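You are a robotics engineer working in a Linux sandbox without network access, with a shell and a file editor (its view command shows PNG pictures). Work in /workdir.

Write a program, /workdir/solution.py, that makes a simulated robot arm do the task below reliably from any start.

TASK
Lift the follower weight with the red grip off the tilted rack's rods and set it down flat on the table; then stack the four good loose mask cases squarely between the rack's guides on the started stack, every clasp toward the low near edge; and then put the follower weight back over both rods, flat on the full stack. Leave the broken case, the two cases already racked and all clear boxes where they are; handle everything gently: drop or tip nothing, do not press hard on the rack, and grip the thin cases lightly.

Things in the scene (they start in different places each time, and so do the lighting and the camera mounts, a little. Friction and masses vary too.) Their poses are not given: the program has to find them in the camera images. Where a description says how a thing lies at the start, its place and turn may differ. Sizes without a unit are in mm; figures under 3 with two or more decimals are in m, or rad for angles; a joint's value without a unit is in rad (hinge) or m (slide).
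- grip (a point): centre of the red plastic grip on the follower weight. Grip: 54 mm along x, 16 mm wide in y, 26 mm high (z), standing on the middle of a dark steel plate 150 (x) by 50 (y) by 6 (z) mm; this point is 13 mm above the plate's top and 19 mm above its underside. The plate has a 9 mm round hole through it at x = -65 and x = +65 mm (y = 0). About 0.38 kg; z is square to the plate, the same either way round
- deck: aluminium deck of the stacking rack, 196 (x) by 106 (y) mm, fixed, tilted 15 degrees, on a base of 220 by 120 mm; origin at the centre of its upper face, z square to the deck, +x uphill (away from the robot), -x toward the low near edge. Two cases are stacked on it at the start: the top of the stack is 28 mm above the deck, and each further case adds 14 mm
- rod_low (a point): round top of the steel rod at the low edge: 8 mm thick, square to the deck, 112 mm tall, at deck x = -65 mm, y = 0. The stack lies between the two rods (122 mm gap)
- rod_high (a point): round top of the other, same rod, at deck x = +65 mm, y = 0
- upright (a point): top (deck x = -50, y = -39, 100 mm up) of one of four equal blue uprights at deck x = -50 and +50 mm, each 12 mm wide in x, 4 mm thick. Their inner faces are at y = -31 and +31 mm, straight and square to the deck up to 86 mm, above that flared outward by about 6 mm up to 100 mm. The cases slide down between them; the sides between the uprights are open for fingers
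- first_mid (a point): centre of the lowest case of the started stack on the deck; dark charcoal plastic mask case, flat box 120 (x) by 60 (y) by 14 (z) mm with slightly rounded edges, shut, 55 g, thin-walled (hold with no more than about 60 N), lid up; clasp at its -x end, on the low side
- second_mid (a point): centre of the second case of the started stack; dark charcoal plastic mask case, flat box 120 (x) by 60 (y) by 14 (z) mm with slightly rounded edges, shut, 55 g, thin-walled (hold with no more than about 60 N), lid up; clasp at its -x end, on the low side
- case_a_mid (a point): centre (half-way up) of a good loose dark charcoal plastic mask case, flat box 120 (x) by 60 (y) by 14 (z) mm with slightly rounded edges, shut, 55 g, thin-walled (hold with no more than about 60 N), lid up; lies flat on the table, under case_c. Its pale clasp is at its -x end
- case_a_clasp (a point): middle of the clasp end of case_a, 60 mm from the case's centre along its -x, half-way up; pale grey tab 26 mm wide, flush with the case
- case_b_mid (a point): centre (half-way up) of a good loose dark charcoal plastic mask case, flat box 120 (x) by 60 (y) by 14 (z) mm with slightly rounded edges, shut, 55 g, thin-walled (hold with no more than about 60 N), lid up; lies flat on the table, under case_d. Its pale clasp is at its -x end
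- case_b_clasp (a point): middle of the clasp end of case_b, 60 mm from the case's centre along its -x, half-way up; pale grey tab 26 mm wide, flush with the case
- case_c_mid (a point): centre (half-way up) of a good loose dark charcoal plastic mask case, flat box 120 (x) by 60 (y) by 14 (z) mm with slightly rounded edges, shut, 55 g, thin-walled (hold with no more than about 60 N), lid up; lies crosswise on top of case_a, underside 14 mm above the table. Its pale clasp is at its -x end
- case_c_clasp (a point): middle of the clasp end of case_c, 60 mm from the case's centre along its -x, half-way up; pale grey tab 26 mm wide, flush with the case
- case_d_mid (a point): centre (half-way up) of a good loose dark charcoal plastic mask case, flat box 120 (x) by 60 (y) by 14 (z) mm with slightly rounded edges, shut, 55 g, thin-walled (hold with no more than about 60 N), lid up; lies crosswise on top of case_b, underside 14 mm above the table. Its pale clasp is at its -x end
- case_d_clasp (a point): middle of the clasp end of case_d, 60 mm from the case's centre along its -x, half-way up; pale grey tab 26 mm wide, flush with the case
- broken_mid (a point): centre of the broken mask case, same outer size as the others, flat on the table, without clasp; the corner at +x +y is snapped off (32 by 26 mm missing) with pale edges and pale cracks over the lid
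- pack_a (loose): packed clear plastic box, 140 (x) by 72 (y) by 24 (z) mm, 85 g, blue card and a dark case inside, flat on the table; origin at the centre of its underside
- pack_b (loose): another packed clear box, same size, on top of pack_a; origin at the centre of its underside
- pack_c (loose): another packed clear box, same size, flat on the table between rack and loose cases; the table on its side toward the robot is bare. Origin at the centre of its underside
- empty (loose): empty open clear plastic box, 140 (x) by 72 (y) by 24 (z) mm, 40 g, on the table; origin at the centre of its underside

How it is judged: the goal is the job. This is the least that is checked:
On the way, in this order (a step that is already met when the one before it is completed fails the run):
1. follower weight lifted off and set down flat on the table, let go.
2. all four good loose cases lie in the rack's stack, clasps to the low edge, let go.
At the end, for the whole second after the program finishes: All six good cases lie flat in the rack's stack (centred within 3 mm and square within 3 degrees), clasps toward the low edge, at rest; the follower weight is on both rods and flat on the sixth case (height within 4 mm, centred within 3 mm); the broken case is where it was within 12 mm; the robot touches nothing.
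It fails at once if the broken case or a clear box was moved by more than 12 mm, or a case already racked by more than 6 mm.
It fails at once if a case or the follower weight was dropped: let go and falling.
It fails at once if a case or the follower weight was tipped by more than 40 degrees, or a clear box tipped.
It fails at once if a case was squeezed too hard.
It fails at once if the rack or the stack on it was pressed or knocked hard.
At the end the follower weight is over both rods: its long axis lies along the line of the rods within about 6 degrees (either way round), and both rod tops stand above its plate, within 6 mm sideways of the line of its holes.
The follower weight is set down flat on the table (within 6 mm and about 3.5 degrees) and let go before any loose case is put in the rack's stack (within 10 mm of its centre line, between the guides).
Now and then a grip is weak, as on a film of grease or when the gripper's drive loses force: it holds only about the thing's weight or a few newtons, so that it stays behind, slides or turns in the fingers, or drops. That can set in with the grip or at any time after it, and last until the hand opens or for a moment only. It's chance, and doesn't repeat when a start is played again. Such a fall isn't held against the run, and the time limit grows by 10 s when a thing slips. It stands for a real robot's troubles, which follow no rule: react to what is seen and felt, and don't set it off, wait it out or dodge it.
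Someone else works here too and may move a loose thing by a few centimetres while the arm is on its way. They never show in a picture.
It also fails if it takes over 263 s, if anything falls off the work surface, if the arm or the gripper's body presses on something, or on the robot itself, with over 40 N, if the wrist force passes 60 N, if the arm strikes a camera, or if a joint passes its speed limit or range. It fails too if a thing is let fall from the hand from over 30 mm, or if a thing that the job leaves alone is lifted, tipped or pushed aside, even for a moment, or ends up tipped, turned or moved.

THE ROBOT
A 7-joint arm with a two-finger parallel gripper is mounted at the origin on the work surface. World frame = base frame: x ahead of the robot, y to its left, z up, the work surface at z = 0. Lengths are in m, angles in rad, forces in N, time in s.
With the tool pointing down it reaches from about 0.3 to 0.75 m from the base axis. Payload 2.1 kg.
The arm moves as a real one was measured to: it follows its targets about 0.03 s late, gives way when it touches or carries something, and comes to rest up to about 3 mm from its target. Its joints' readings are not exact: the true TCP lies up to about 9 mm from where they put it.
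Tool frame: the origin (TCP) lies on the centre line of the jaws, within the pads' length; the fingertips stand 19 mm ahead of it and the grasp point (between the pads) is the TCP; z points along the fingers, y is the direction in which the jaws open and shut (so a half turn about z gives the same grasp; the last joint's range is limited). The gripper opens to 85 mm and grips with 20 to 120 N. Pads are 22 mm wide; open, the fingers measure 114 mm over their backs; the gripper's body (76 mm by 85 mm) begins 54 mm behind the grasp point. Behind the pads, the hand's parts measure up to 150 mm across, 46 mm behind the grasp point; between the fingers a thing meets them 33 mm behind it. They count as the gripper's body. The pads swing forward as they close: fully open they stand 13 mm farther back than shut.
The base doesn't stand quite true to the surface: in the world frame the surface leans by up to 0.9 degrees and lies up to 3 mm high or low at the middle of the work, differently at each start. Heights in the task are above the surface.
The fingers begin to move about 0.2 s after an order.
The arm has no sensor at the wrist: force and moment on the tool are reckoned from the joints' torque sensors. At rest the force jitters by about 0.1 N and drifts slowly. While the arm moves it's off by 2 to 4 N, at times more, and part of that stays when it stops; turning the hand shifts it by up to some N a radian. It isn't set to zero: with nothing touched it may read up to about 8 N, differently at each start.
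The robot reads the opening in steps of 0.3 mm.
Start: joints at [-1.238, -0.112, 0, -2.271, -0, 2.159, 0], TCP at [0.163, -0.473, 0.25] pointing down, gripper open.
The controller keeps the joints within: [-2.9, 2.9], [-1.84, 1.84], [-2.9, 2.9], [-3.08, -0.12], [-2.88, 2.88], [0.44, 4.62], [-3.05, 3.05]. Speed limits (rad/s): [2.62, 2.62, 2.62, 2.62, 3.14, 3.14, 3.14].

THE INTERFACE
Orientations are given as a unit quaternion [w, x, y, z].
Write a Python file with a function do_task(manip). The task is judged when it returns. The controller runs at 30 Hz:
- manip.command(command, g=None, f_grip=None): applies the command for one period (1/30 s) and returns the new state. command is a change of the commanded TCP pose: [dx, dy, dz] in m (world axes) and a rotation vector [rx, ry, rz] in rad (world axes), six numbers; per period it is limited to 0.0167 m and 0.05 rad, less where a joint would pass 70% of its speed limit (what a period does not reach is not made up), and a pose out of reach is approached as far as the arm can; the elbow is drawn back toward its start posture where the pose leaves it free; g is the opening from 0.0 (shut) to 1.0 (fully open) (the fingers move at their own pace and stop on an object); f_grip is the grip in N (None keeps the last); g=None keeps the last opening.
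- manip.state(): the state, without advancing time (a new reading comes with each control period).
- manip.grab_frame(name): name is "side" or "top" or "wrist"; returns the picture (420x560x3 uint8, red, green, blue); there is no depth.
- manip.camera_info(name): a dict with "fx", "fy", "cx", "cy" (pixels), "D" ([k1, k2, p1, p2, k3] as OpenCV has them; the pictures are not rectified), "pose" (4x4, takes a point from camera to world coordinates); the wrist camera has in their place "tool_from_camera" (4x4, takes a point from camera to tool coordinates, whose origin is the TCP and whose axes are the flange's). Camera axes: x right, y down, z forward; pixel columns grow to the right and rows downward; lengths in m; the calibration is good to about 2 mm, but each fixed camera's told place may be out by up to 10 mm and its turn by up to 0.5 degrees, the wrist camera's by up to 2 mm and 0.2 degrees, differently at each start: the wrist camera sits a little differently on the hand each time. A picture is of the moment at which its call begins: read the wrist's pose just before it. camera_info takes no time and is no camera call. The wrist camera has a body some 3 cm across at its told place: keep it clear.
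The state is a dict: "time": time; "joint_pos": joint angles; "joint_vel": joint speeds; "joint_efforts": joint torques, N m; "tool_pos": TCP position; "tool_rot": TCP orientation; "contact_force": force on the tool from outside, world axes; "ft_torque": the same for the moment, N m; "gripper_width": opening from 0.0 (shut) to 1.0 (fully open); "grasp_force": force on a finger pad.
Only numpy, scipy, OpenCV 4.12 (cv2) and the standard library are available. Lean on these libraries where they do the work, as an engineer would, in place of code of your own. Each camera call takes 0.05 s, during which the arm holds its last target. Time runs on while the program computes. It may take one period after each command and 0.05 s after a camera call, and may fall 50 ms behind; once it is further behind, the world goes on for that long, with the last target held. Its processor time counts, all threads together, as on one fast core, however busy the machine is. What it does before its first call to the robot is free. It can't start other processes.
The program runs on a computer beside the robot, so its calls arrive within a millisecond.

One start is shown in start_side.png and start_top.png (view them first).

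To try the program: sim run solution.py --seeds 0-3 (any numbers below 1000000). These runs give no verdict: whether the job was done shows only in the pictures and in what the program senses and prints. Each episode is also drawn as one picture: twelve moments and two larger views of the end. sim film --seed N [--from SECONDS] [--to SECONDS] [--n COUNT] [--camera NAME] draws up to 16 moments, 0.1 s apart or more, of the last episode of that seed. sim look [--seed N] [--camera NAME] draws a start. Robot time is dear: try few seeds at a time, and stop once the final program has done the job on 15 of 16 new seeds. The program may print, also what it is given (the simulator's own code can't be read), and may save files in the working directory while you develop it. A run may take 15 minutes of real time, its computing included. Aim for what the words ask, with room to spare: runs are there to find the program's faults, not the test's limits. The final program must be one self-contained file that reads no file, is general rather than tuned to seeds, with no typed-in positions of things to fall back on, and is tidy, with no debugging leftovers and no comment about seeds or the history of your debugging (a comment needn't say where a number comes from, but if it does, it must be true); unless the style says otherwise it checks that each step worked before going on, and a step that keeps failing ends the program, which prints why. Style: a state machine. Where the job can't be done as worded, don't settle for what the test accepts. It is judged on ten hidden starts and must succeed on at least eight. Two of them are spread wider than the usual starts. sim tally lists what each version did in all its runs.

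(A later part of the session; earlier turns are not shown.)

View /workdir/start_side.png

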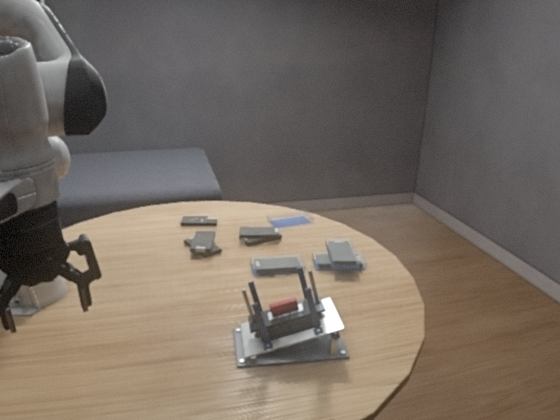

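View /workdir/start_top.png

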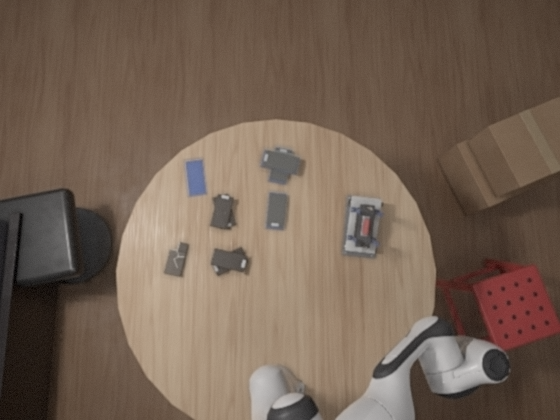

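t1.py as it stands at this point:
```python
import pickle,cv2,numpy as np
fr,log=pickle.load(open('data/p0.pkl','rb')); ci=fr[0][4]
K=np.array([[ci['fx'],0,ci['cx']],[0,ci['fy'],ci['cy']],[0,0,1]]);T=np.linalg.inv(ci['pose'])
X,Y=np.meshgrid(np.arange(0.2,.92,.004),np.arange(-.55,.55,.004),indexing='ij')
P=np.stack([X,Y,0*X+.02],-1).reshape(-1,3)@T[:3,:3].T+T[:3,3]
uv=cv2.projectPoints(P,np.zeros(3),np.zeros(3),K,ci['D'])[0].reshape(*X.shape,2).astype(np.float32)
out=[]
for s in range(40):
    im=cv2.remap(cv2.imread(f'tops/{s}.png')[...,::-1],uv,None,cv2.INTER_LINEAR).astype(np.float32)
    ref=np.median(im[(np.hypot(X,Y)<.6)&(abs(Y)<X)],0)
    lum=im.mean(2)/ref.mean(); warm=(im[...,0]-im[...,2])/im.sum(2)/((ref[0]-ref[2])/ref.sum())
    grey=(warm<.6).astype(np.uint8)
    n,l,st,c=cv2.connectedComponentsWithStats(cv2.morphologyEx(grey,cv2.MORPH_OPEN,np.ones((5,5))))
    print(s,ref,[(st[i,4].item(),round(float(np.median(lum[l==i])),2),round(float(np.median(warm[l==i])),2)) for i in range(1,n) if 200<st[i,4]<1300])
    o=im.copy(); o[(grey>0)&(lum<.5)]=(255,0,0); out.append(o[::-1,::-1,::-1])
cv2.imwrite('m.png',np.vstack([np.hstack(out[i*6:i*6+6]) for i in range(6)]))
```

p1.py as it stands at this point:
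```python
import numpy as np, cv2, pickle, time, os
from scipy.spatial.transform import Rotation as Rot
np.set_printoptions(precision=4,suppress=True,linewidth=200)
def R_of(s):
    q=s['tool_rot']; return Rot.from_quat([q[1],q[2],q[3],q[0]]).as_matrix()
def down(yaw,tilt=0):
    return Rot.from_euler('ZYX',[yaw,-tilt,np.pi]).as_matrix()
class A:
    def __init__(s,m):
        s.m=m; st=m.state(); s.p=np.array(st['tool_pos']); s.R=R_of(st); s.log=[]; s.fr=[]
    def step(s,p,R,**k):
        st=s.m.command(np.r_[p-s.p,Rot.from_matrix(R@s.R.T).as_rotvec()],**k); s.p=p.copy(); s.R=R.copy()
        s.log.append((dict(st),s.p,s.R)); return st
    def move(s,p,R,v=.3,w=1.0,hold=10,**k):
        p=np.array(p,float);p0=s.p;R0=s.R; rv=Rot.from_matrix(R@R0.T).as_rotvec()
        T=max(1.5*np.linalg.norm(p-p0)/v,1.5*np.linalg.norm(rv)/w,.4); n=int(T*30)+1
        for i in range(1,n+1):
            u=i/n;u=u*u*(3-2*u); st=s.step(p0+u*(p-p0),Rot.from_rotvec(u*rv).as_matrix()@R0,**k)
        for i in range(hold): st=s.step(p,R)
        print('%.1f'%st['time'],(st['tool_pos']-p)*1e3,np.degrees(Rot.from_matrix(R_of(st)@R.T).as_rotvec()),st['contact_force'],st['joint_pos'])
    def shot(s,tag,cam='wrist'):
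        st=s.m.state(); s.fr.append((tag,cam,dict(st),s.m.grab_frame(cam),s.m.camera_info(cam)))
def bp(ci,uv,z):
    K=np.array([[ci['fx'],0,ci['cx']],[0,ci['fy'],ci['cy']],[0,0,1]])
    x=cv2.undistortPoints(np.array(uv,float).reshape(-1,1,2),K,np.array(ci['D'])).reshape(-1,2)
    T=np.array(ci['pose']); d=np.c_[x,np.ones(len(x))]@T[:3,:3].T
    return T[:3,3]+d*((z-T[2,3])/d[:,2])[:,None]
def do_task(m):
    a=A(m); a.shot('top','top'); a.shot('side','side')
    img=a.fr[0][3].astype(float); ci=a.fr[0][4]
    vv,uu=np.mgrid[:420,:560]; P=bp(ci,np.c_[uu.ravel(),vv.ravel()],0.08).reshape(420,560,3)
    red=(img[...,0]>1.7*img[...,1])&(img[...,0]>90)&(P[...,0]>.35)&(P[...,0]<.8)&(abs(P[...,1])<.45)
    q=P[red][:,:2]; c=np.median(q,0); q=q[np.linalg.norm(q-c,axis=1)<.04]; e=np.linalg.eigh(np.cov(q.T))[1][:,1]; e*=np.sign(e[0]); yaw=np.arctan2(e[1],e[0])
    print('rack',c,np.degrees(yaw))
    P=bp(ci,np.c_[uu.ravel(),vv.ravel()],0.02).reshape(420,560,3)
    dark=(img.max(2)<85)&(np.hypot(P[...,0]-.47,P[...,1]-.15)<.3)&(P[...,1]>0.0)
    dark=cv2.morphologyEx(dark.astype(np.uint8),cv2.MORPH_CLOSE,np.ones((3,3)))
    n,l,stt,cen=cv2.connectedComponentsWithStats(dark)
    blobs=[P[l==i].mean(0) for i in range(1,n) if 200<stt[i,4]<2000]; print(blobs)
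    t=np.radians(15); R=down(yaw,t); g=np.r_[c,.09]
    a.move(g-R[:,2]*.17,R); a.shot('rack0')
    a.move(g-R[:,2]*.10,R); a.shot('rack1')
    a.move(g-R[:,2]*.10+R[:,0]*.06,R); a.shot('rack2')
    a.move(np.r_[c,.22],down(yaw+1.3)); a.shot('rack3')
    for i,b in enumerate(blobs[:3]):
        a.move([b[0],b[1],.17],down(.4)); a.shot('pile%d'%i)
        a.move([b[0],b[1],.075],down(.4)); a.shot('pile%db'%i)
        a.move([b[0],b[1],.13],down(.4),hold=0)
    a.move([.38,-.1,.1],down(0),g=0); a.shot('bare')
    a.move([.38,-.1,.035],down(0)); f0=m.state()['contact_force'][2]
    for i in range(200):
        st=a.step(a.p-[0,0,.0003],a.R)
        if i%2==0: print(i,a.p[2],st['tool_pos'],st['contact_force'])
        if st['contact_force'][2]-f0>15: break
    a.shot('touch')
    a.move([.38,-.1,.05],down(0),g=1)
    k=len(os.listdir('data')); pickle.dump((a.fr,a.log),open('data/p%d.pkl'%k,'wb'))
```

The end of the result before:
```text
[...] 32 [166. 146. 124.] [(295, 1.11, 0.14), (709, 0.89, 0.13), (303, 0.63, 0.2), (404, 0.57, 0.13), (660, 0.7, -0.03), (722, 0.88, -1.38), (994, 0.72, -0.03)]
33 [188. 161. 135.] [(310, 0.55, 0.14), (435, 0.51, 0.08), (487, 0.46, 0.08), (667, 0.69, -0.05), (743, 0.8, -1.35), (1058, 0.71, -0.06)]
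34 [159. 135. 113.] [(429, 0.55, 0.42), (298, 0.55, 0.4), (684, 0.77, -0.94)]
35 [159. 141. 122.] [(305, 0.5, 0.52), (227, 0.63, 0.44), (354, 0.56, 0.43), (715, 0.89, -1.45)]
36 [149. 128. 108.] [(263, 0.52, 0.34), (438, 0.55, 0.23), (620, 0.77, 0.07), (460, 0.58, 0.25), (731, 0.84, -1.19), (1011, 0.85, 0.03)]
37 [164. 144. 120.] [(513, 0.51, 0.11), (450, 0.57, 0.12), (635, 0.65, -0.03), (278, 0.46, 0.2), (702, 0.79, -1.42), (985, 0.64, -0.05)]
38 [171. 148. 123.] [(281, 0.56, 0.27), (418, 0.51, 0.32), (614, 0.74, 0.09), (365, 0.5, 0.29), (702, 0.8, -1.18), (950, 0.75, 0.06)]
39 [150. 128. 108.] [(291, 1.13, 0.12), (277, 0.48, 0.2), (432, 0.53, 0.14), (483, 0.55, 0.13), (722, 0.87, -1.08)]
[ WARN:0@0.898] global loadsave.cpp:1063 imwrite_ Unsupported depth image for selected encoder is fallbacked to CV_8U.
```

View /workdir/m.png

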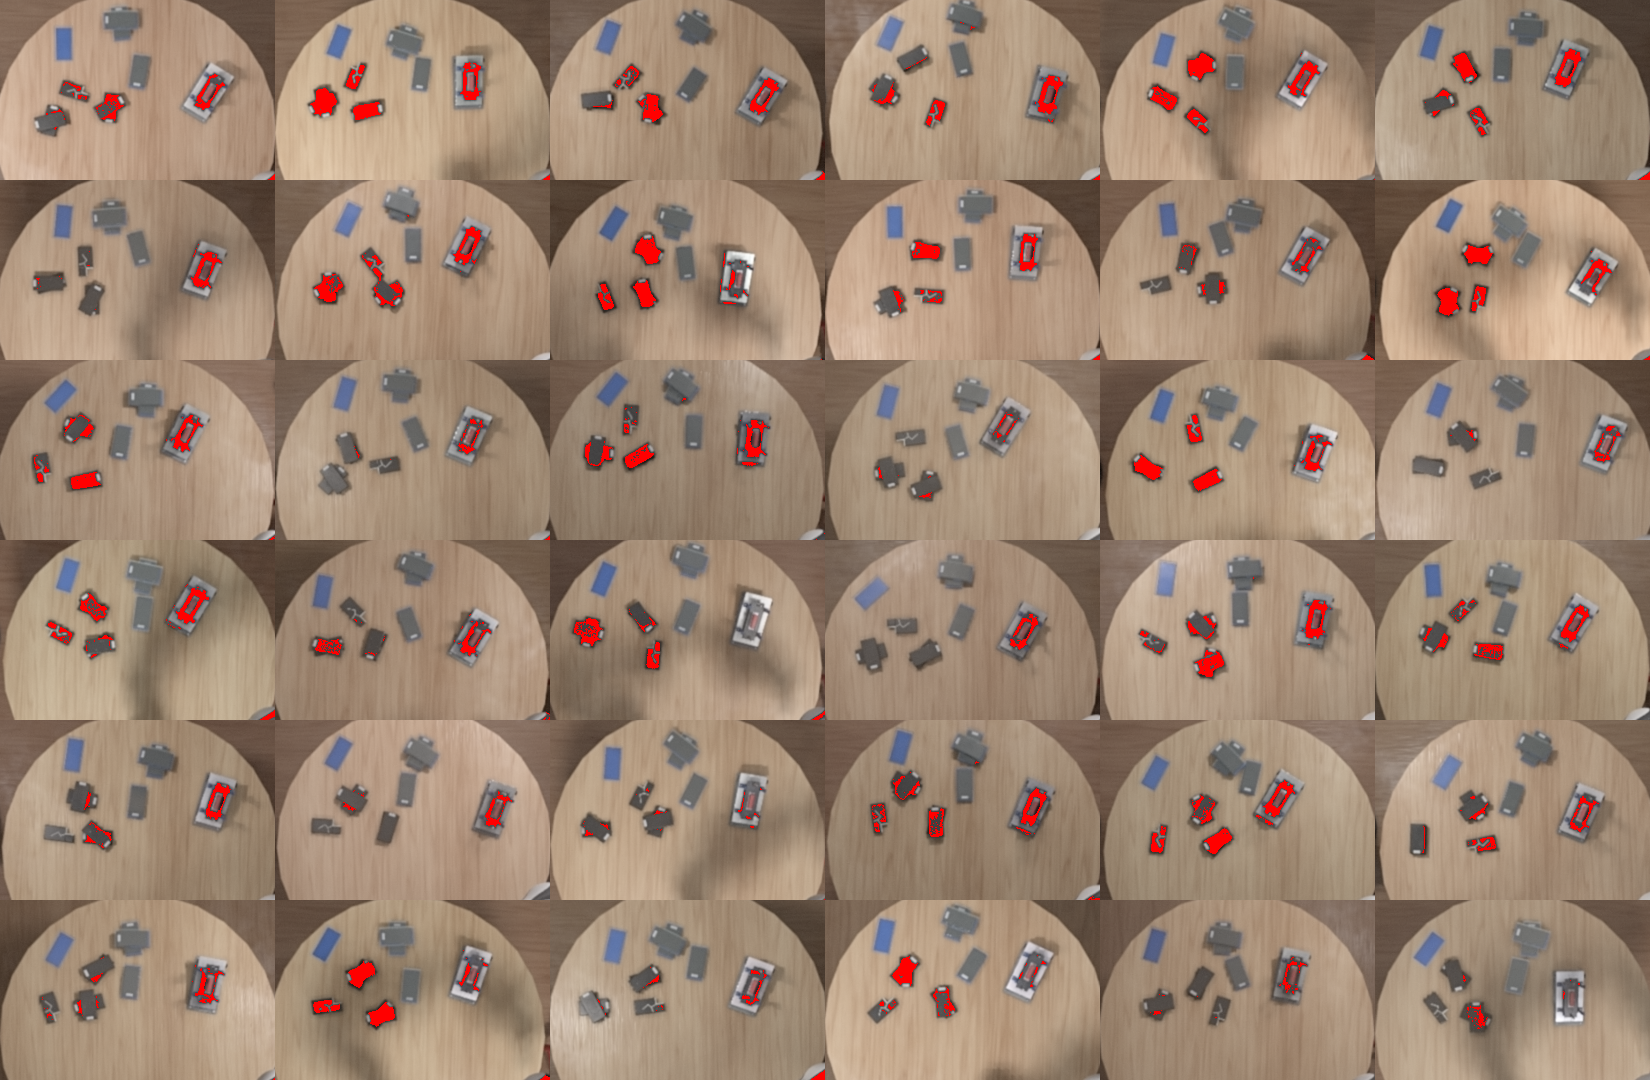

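```bash
cd /workdir; cat > t1.py <<'E'
import pickle,cv2,numpy as np
from scipy import ndimage as ndi
fr,log=pickle.load(open('data/p0.pkl','rb')); ci=fr[0][4]
K=np.array([[ci['fx'],0,ci['cx']],[0,ci['fy'],ci['cy']],[0,0,1]]);T=np.linalg.inv(ci['pose'])
X,Y=np.meshgrid(np.arange(0.2,.92,.004),np.arange(-.55,.55,.004),indexing='ij')
P=np.stack([X,Y,0*X+.02],-1).reshape(-1,3)@T[:3,:3].T+T[:3,3]
uv=cv2.projectPoints(P,np.zeros(3),np.zeros(3),K,ci['D'])[0].reshape(*X.shape,2).astype(np.float32)
out=[]
for s in range(40):
    im=cv2.remap(cv2.imread(f'tops/{s}.png')[...,::-1],uv,None,cv2.INTER_LINEAR).astype(np.float32)
    ref=np.median(im[(np.hypot(X,Y)<.6)&(abs(Y)<X)],0)
    lum=im.mean(2)/ref.mean(); warm=(im[...,0]-im[...,2])/im.sum(2)/((ref[0]-ref[2])/ref.sum())
    grey=((warm<.68)).astype(np.uint8); gr=(im[...,1]-im[...,0])/im.mean(2)
    n,l,st,c=cv2.connectedComponentsWithStats(cv2.morphologyEx(grey,cv2.MORPH_OPEN,np.ones((5,5))))
    print(s,[(st[i,4].item(),round(float(np.median(gr[l==i])),3)) for i in range(1,n) if 200<st[i,4]<2300])
    red=(im[...,0]-im[...,1])/im.sum(2)
    print('   red',np.sort(red[(X>.35)&(abs(Y)<.45)])[[-1,-20,-50,-100,-300]].round(2))
    o=im.copy(); o[(grey>0)]=(255,0,0); o[(grey>0)&(cv2.blur(gr,(5,5))>.01)]=(0,255,0); out.append(o[::-1,::-1,::-1])
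cv2.imwrite('m.png',np.vstack([np.hstack(out[i*6:i*6+6]) for i in range(6)]).astype(np.uint8))
E
python3 t1.py
```

View /workdir/m.png

```text
0 [(603, -0.024), (1656, -0.021), (541, -0.026), (324, -0.037), (664, 0.0), (769, 0.096), (1074, 0.015)]
   red [0.2  0.18 0.16 0.1  0.09]
1 [(410, -0.025), (572, -0.024), (1572, 0.006), (1685, 0.012), (280, -0.029), (714, 0.108)]
   red [0.22 0.2  0.17 0.1  0.09]
2 [(1587, -0.008), (498, -0.031), (480, -0.031), (650, 0.0), (307, -0.03), (747, 0.075), (985, 0.012)]
   red [0.18 0.17 0.15 0.09 0.08]
3 [(313, -0.028), (1609, -0.012), (620, -0.023), (644, 0.008), (451, -0.024), (802, 0.046), (977, 0.019)]
   red [0.22 0.2  0.17 0.1  0.09]
4 [(294, -0.04), (1612, -0.029), (407, -0.028), (667, 0.01), (517, -0.031), (740, 0.074), (1020, 0.018)]
   red [0.18 0.16 0.12 0.09 0.08]
5 [(239, -0.022), (339, -0.016), (471, -0.013), (1638, 0.007), (675, 0.02), (426, -0.015), (757, 0.108), (1033, 0.025)]
   red [0.21 0.18 0.16 0.09 0.08]
6 [(366, -0.075), (1539, -0.048), (376, -0.078), (234, -0.078), (660, -0.028), (722, 0.071), (1030, -0.01)]
   red [0.15 0.14 0.11 0.11 0.1 ]
7 [(615, -0.028), (593, -0.03), (1619, -0.011), (360, -0.044), (723, -0.018), (804, 0.038), (1102, 0.0)]
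   red [0.22 0.2  0.16 0.1  0.08]
8 [(285, -0.026), (400, -0.02), (1578, 0.01), (679, 0.01), (526, -0.018), (1051, 0.018), (731, 0.11)]
   red [0.16 0.14 0.11 0.1  0.1 ]
9 [(602, -0.034), (297, -0.047), (1603, -0.033), (659, -0.009), (407, -0.04), (692, 0.101), (997, 0.008)]
   red [0.19 0.17 0.15 0.11 0.1 ]
10 [(537, -0.079), (269, -0.079), (1612, -0.019), (376, -0.08), (1693, -0.011), (711, 0.065)]
   red [0.18 0.16 0.14 0.11 0.1 ]
11 [(477, -0.029), (271, -0.043), (1581, -0.017), (1661, 0.009), (438, -0.034), (710, 0.094)]
   red [0.17 0.15 0.11 0.11 0.1 ]
12 [(413, -0.029), (365, -0.033), (1568, -0.011), (694, 0.009), (602, -0.026), (1027, 0.016), (751, 0.092)]
   red [0.2  0.17 0.13 0.09 0.08]
13 [(689, -0.039), (290, -0.064), (1581, -0.021), (442, -0.043), (669, -0.018), (738, 0.061), (1023, 0.0)]
   red [0.18 0.16 0.13 0.08 0.08]
14 [(229, -0.029), (1687, -0.012), (425, -0.033), (657, -0.03), (691, 0.0), (335, -0.034), (773, 0.087), (1092, 0.01), (646, -0.102)]
   red [0.25 0.22 0.2  0.14 0.08]
15 [(507, -0.061), (555, -0.06), (660, -0.018), (1478, -0.048), (319, -0.052), (750, 0.06), (999, -0.009)]
   red [0.17 0.15 0.11 0.08 0.07]
16 [(387, -0.027), (1645, -0.019), (457, -0.023), (675, 0.009), (308, -0.029), (728, 0.106), (1035, 0.017)]
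   red [0.19 0.17 0.15 0.1  0.09]
17 [(335, -0.101), (276, -0.065), (441, -0.051), (1705, -0.015), (666, -0.02), (516, -0.062), (741, 0.075), (1023, -0.01)]
   red [0.17 0.16 0.14 0.1  0.09]
18 [(238, -0.027), (477, -0.013), (314, -0.024), (1574, 0.0), (1771, 0.027), (457, -0.013), (753, 0.114)]
   red [0.16 0.14 0.11 0.11 0.1 ]
19 [(1601, -0.017), (388, -0.075), (386, -0.088), (655, -0.02), (302, -0.07), (758, 0.048), (1029, 0.0)]
   red [0.19 0.18 0.15 0.1  0.09]
20 [(266, -0.053), (302, -0.042), (1635, -0.025), (614, -0.032), (693, 0.009), (409, -0.031), (778, 0.105), (1062, 0.009)]
   red [0.13 0.11 0.1  0.09 0.09]
21 [(607, -0.073), (437, -0.071), (1591, -0.036), (663, -0.029), (355, -0.067), (800, 0.016), (1034, -0.019)]
   red [0.19 0.18 0.15 0.09 0.07]
22 [(556, -0.028), (340, -0.039), (1732, 0.003), (591, -0.029), (1753, 0.006), (842, 0.019)]
   red [0.23 0.2  0.17 0.09 0.08]
23 [(259, -0.022), (422, -0.028), (1570, -0.018), (598, -0.025), (1722, 0.009), (312, -0.029), (755, 0.1)]
   red [0.2  0.18 0.14 0.08 0.07]
24 [(492, -0.031), (432, -0.048), (1625, -0.033), (662, -0.031), (592, -0.049), (1006, 0.011), (742, 0.08)]
   red [0.24 0.18 0.16 0.1  0.1 ]
25 [(362, -0.045), (304, -0.086), (1537, -0.065), (295, -0.071), (520, -0.071), (1623, -0.028), (713, 0.045)]
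   red [0.18 0.16 0.14 0.09 0.08]
26 [(451, -0.052), (504, -0.051), (1560, -0.018), (653, -0.01), (267, -0.054), (721, 0.089), (1006, 0.0)]
   red [0.16 0.15 0.12 0.09 0.08]
27 [(281, -0.03), (424, -0.032), (1640, -0.023), (327, -0.034), (1744, 0.0), (608, -0.03), (777, 0.08)]
   red [0.26 0.2  0.17 0.1  0.08]
28 [(414, -0.016), (325, -0.028), (1543, 0.0), (543, -0.015), (1695, 0.019), (756, 0.082)]
   red [0.2  0.17 0.13 0.09 0.08]
29 [(469, -0.025), (327, -0.029), (1630, -0.022), (611, -0.021), (690, 0.01), (795, 0.05), (568, -0.108), (1044, 0.02)]
   red [0.19 0.18 0.16 0.09 0.07]
30 [(316, -0.063), (574, -0.059), (1690, -0.024), (683, -0.018), (414, -0.06), (729, 0.07), (1021, -0.009)]
   red [0.21 0.19 0.16 0.1  0.09]
31 [(444, -0.037), (286, -0.043), (689, 0.01), (1568, -0.025), (456, -0.037), (763, 0.108), (1019, 0.01)]
   red [0.18 0.16 0.14 0.09 0.09]
32 [(304, -0.03), (1749, -0.083), (1601, -0.032), (345, -0.034), (433, -0.025), (693, 0.01), (755, 0.096), (1046, 0.019)]
   red [0.19 0.17 0.15 0.08 0.07]
33 [(344, -0.032), (470, -0.024), (1687, -0.023), (521, -0.026), (703, 0.009), (784, 0.106), (1127, 0.017)]
   red [0.17 0.15 0.12 0.08 0.07]
34 [(248, -0.094), (481, -0.092), (1454, -0.057), (327, -0.086), (1602, -0.037), (724, 0.038)]
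   red [0.18 0.16 0.14 0.1  0.08]
35 [(445, -0.073), (1653, -0.019), (247, -0.068), (1759, 0.0), (409, -0.064), (758, 0.077)]
   red [0.12 0.11 0.09 0.08 0.08]
36 [(287, -0.075), (1561, -0.046), (470, -0.057), (667, -0.021), (506, -0.056), (786, 0.066), (1087, -0.013)]
   red [0.19 0.18 0.16 0.1  0.08]
37 [(236, -0.089), (532, -0.027), (488, -0.026), (1634, -0.016), (679, 0.007), (292, -0.032), (737, 0.106), (1040, 0.02)]
   red [0.22 0.19 0.17 0.09 0.07]
38 [(300, -0.05), (1606, -0.042), (466, -0.062), (668, -0.019), (394, -0.055), (730, 0.078), (1011, -0.006)]
   red [0.18 0.17 0.15 0.09 0.07]
39 [(300, -0.042), (307, -0.049), (460, -0.043), (517, -0.041), (1737, 0.0), (761, 0.065)]
   red [0.21 0.2  0.18 0.1  0.09]
```

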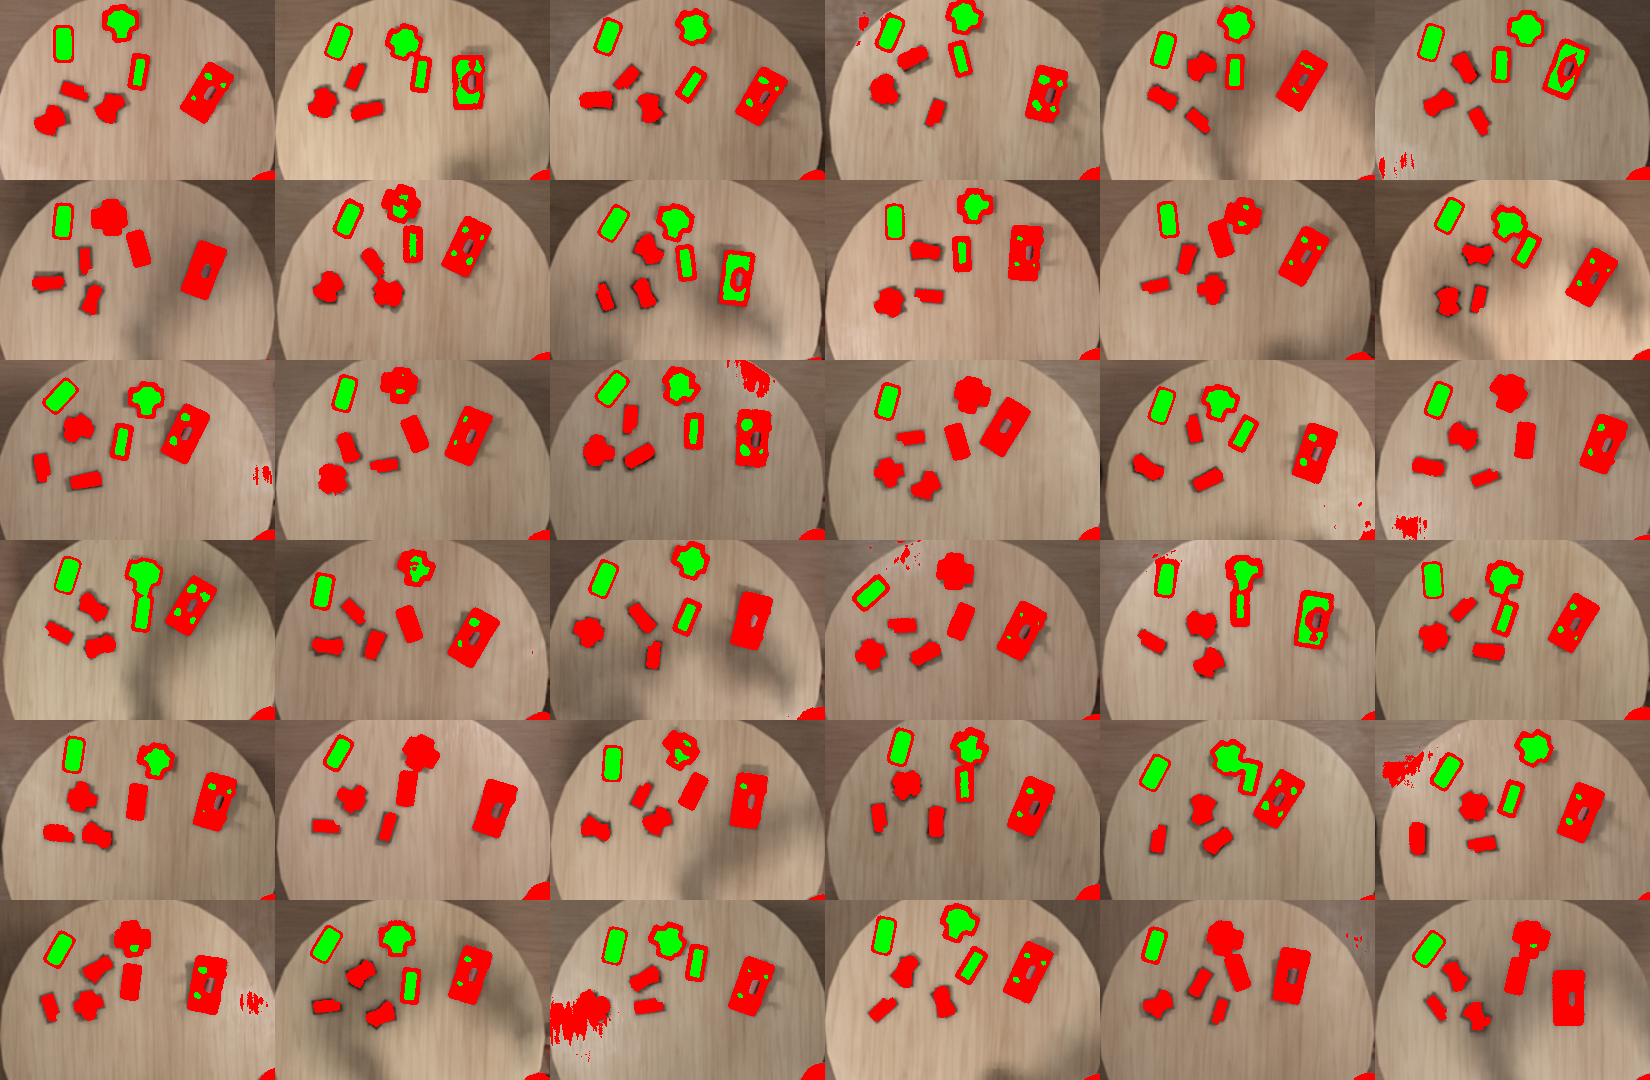

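```bash
cd /workdir; cat > p2.py <<'E'
E
python3 - <<'E'
s=open('p1.py').read()
s=s[:s.index('def do_task')]+'''
def do_task(m):
    from scipy import ndimage as ndi
    a=A(m); a.shot('top','top'); a.shot('side','side'); a.shot('start')
    ci=a.fr[0][4]
    K=np.array([[ci['fx'],0,ci['cx']],[0,ci['fy'],ci['cy']],[0,0,1]]);T=np.linalg.inv(ci['pose'])
    X,Y=np.meshgrid(np.arange(0.3,.8,.004),np.arange(-.5,.5,.004),indexing='ij')
    def rect(z):
        P=np.stack([X,Y,0*X+z],-1).reshape(-1,3)@T[:3,:3].T+T[:3,3]
        uv=cv2.projectPoints(P,np.zeros(3),np.zeros(3),K,ci['D'])[0].reshape(*X.shape,2).astype(np.float32)
        return cv2.remap(a.fr[0][3],uv,None,cv2.INTER_LINEAR).astype(np.float32)
    def pca(q):
        e=np.linalg.eigh(np.cov(q.T))[1][:,1]; e*=np.sign(e[0]); return q.mean(0),np.arctan2(e[1],e[0])
    im=rect(.095); red=(im[...,0]-2*im[...,1]+im[...,2])/im.sum(2); mk=red>.55*red.max()
    c,yaw=pca(np.c_[X[mk],Y[mk]]); print(c,np.degrees(yaw),red.max(),mk.sum())
    im=rect(.02); ref=np.median(im.reshape(-1,3),0); lum=im.mean(2)/ref.mean(); warm=(im[...,0]-im[...,2])/im.sum(2)/((ref[0]-ref[2])/ref.sum())
    sc=cv2.blur(((warm<.7)*np.clip(1-lum,0,1)).astype(np.float32),(15,15)); sc[np.hypot(X-c[0],Y-c[1])<.15]=0
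    B=[]
    for k in range(3):
        i=np.unravel_index(sc.argmax(),sc.shape); B.append(np.array([X[i],Y[i]])); sc[np.hypot(X-X[i],Y-Y[i])<.1]=0
    t=np.radians(15); R=down(yaw,t); g=np.r_[c,.09]
    a.move(g-R[:,2]*.17,R,hold=5); a.shot('rack0')
    st=m.state(); ci=dict(a.fr[-1][4]); Tt=np.eye(4); Tt[:3,:3]=R_of(st); Tt[:3,3]=st['tool_pos']; ci['pose']=Tt@ci['tool_from_camera']
    im=a.fr[-1][3].astype(float); red=(im[...,0]-2*im[...,1]+im[...,2])/(im.sum(2)+30); red[:,:180]=0; red[:,400:]=0; v,u=np.nonzero(red>.5*red.max())
    c,yaw=pca(bp(ci,np.c_[u,v],.098)[:,:2]); print(c,np.degrees(yaw)); R=down(yaw,t); g=np.r_[c,.098]
    a.move(g-R[:,2]*.11+R[:,0]*.06+R[:,1]*.035,R,hold=5); a.shot('rack1')
    a.move(g-R[:,2]*.11+R[:,0]*.06-R[:,1]*.035,R,hold=5); a.shot('rack2')
    a.move(g-R[:,2]*.08,R,hold=5); a.shot('rack3')
    a.move(g-R[:,2]*.13,R,hold=0)
    a.move([.55,0,.22],down(0),hold=3); a.shot('mid')
    for i,b in enumerate(B):
        az=np.arctan2(b[1],b[0])
        a.move([b[0],b[1],.19],down(az),hold=3); a.shot('pile%d'%i)
        a.move([b[0],b[1],.10],down(az+.4),hold=3); a.shot('pile%db'%i)
    k=len(os.listdir('data')); pickle.dump((a.fr,a.log),open('data/q%d_%d.pkl'%(k,int(a.fr[0][3].sum())%1000),'wb'))
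'''
s=s.replace("        print('%.1f'","        if 0: print('%.1f'")
open('p2.py','w').write(s)
E
sim run p2.py --seeds 6,12,13,21,32,35 | grep -v drawn; ls data; python3 -c "
import pickle,cv2,numpy as np,glob
D=[pickle.load(open(f,'rb'))[0] for f in sorted(glob.glob('data/q*'))]
cv2.imwrite('m.png',np.vstack([np.hstack([d[k][3][:380,110:450,::-1] for d in D]) for k in (3,4,5,6)]))
cv2.imwrite('m2.png',np.vstack([np.hstack([d[k][3][40:340,110:450,::-1] for d in D]) for k in (7,8,9,11,13)]))"
```

View /workdir/m.png

View /workdir/m2.png

```text
seed 6: stopped at 13.12 s: the arm or the gripper's body pressed on something with over 40 N (gripper body on deck_c6) (13.12 s)
  peaks (forces smoothed over 0.04 s; joint_speed as a share of its limit): {'wrist_N': 36.42, 'joint_speed': 0.56}
  printed:
    [0.6471 0.0226] 71.91467161688634 0.14942528 145
    [0.6827 0.2703] -20.6492454143957
seed 12: ran (14.3 s)
  peaks (forces smoothed over 0.04 s; joint_speed as a share of its limit): {'wrist_N': 3.37, 'joint_speed': 0.42}
  printed:
    [ 0.6094 -0.1803] -29.038268737452267 0.1923077 75
    [ 0.6144 -0.2029] -41.00624352965842
seed 13: ran (15.17 s)
  peaks (forces smoothed over 0.04 s; joint_speed as a share of its limit): {'wrist_N': 3.47, 'joint_speed': 0.65}
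  printed:
    [ 0.599  -0.2112] -22.483335583259926 0.17455621 69
    [ 0.5895 -0.2189] -23.352035701094337
seed 21: ran (14.88 s, 0.05 s of it while the program computed)
  peaks (forces smoothed over 0.04 s; joint_speed as a share of its limit): {'wrist_N': 3.5, 'joint_speed': 0.44}
  printed:
    [ 0.5563 -0.2409] -28.212872587276575 0.2 76
    [ 0.5505 -0.2526] 0.1347963123023299
seed 32: ran (14.07 s)
  peaks (forces smoothed over 0.04 s; joint_speed as a share of its limit): {'wrist_N': 3.56, 'joint_speed': 0.41}
  printed:
    [ 0.5281 -0.2363] -20.688759604137424 0.19642857 76
    [ 0.5363 -0.2541] 10.809649560015378
seed 35: stopped at 14.44 s: the force at the wrist passed 60 N (14.44 s)
  peaks (forces smoothed over 0.04 s; joint_speed as a share of its limit): {'wrist_N': 63.03, 'joint_speed': 0.54}
  printed:
    [0.6763 0.2441] 70.92600474553336 0.11764706 400
    [0.6536 0.4019] 23.304262701369378
6 run
p0.pkl
q1_251.pkl
q2_841.pkl
q3_262.pkl
q4_954.pkl
```

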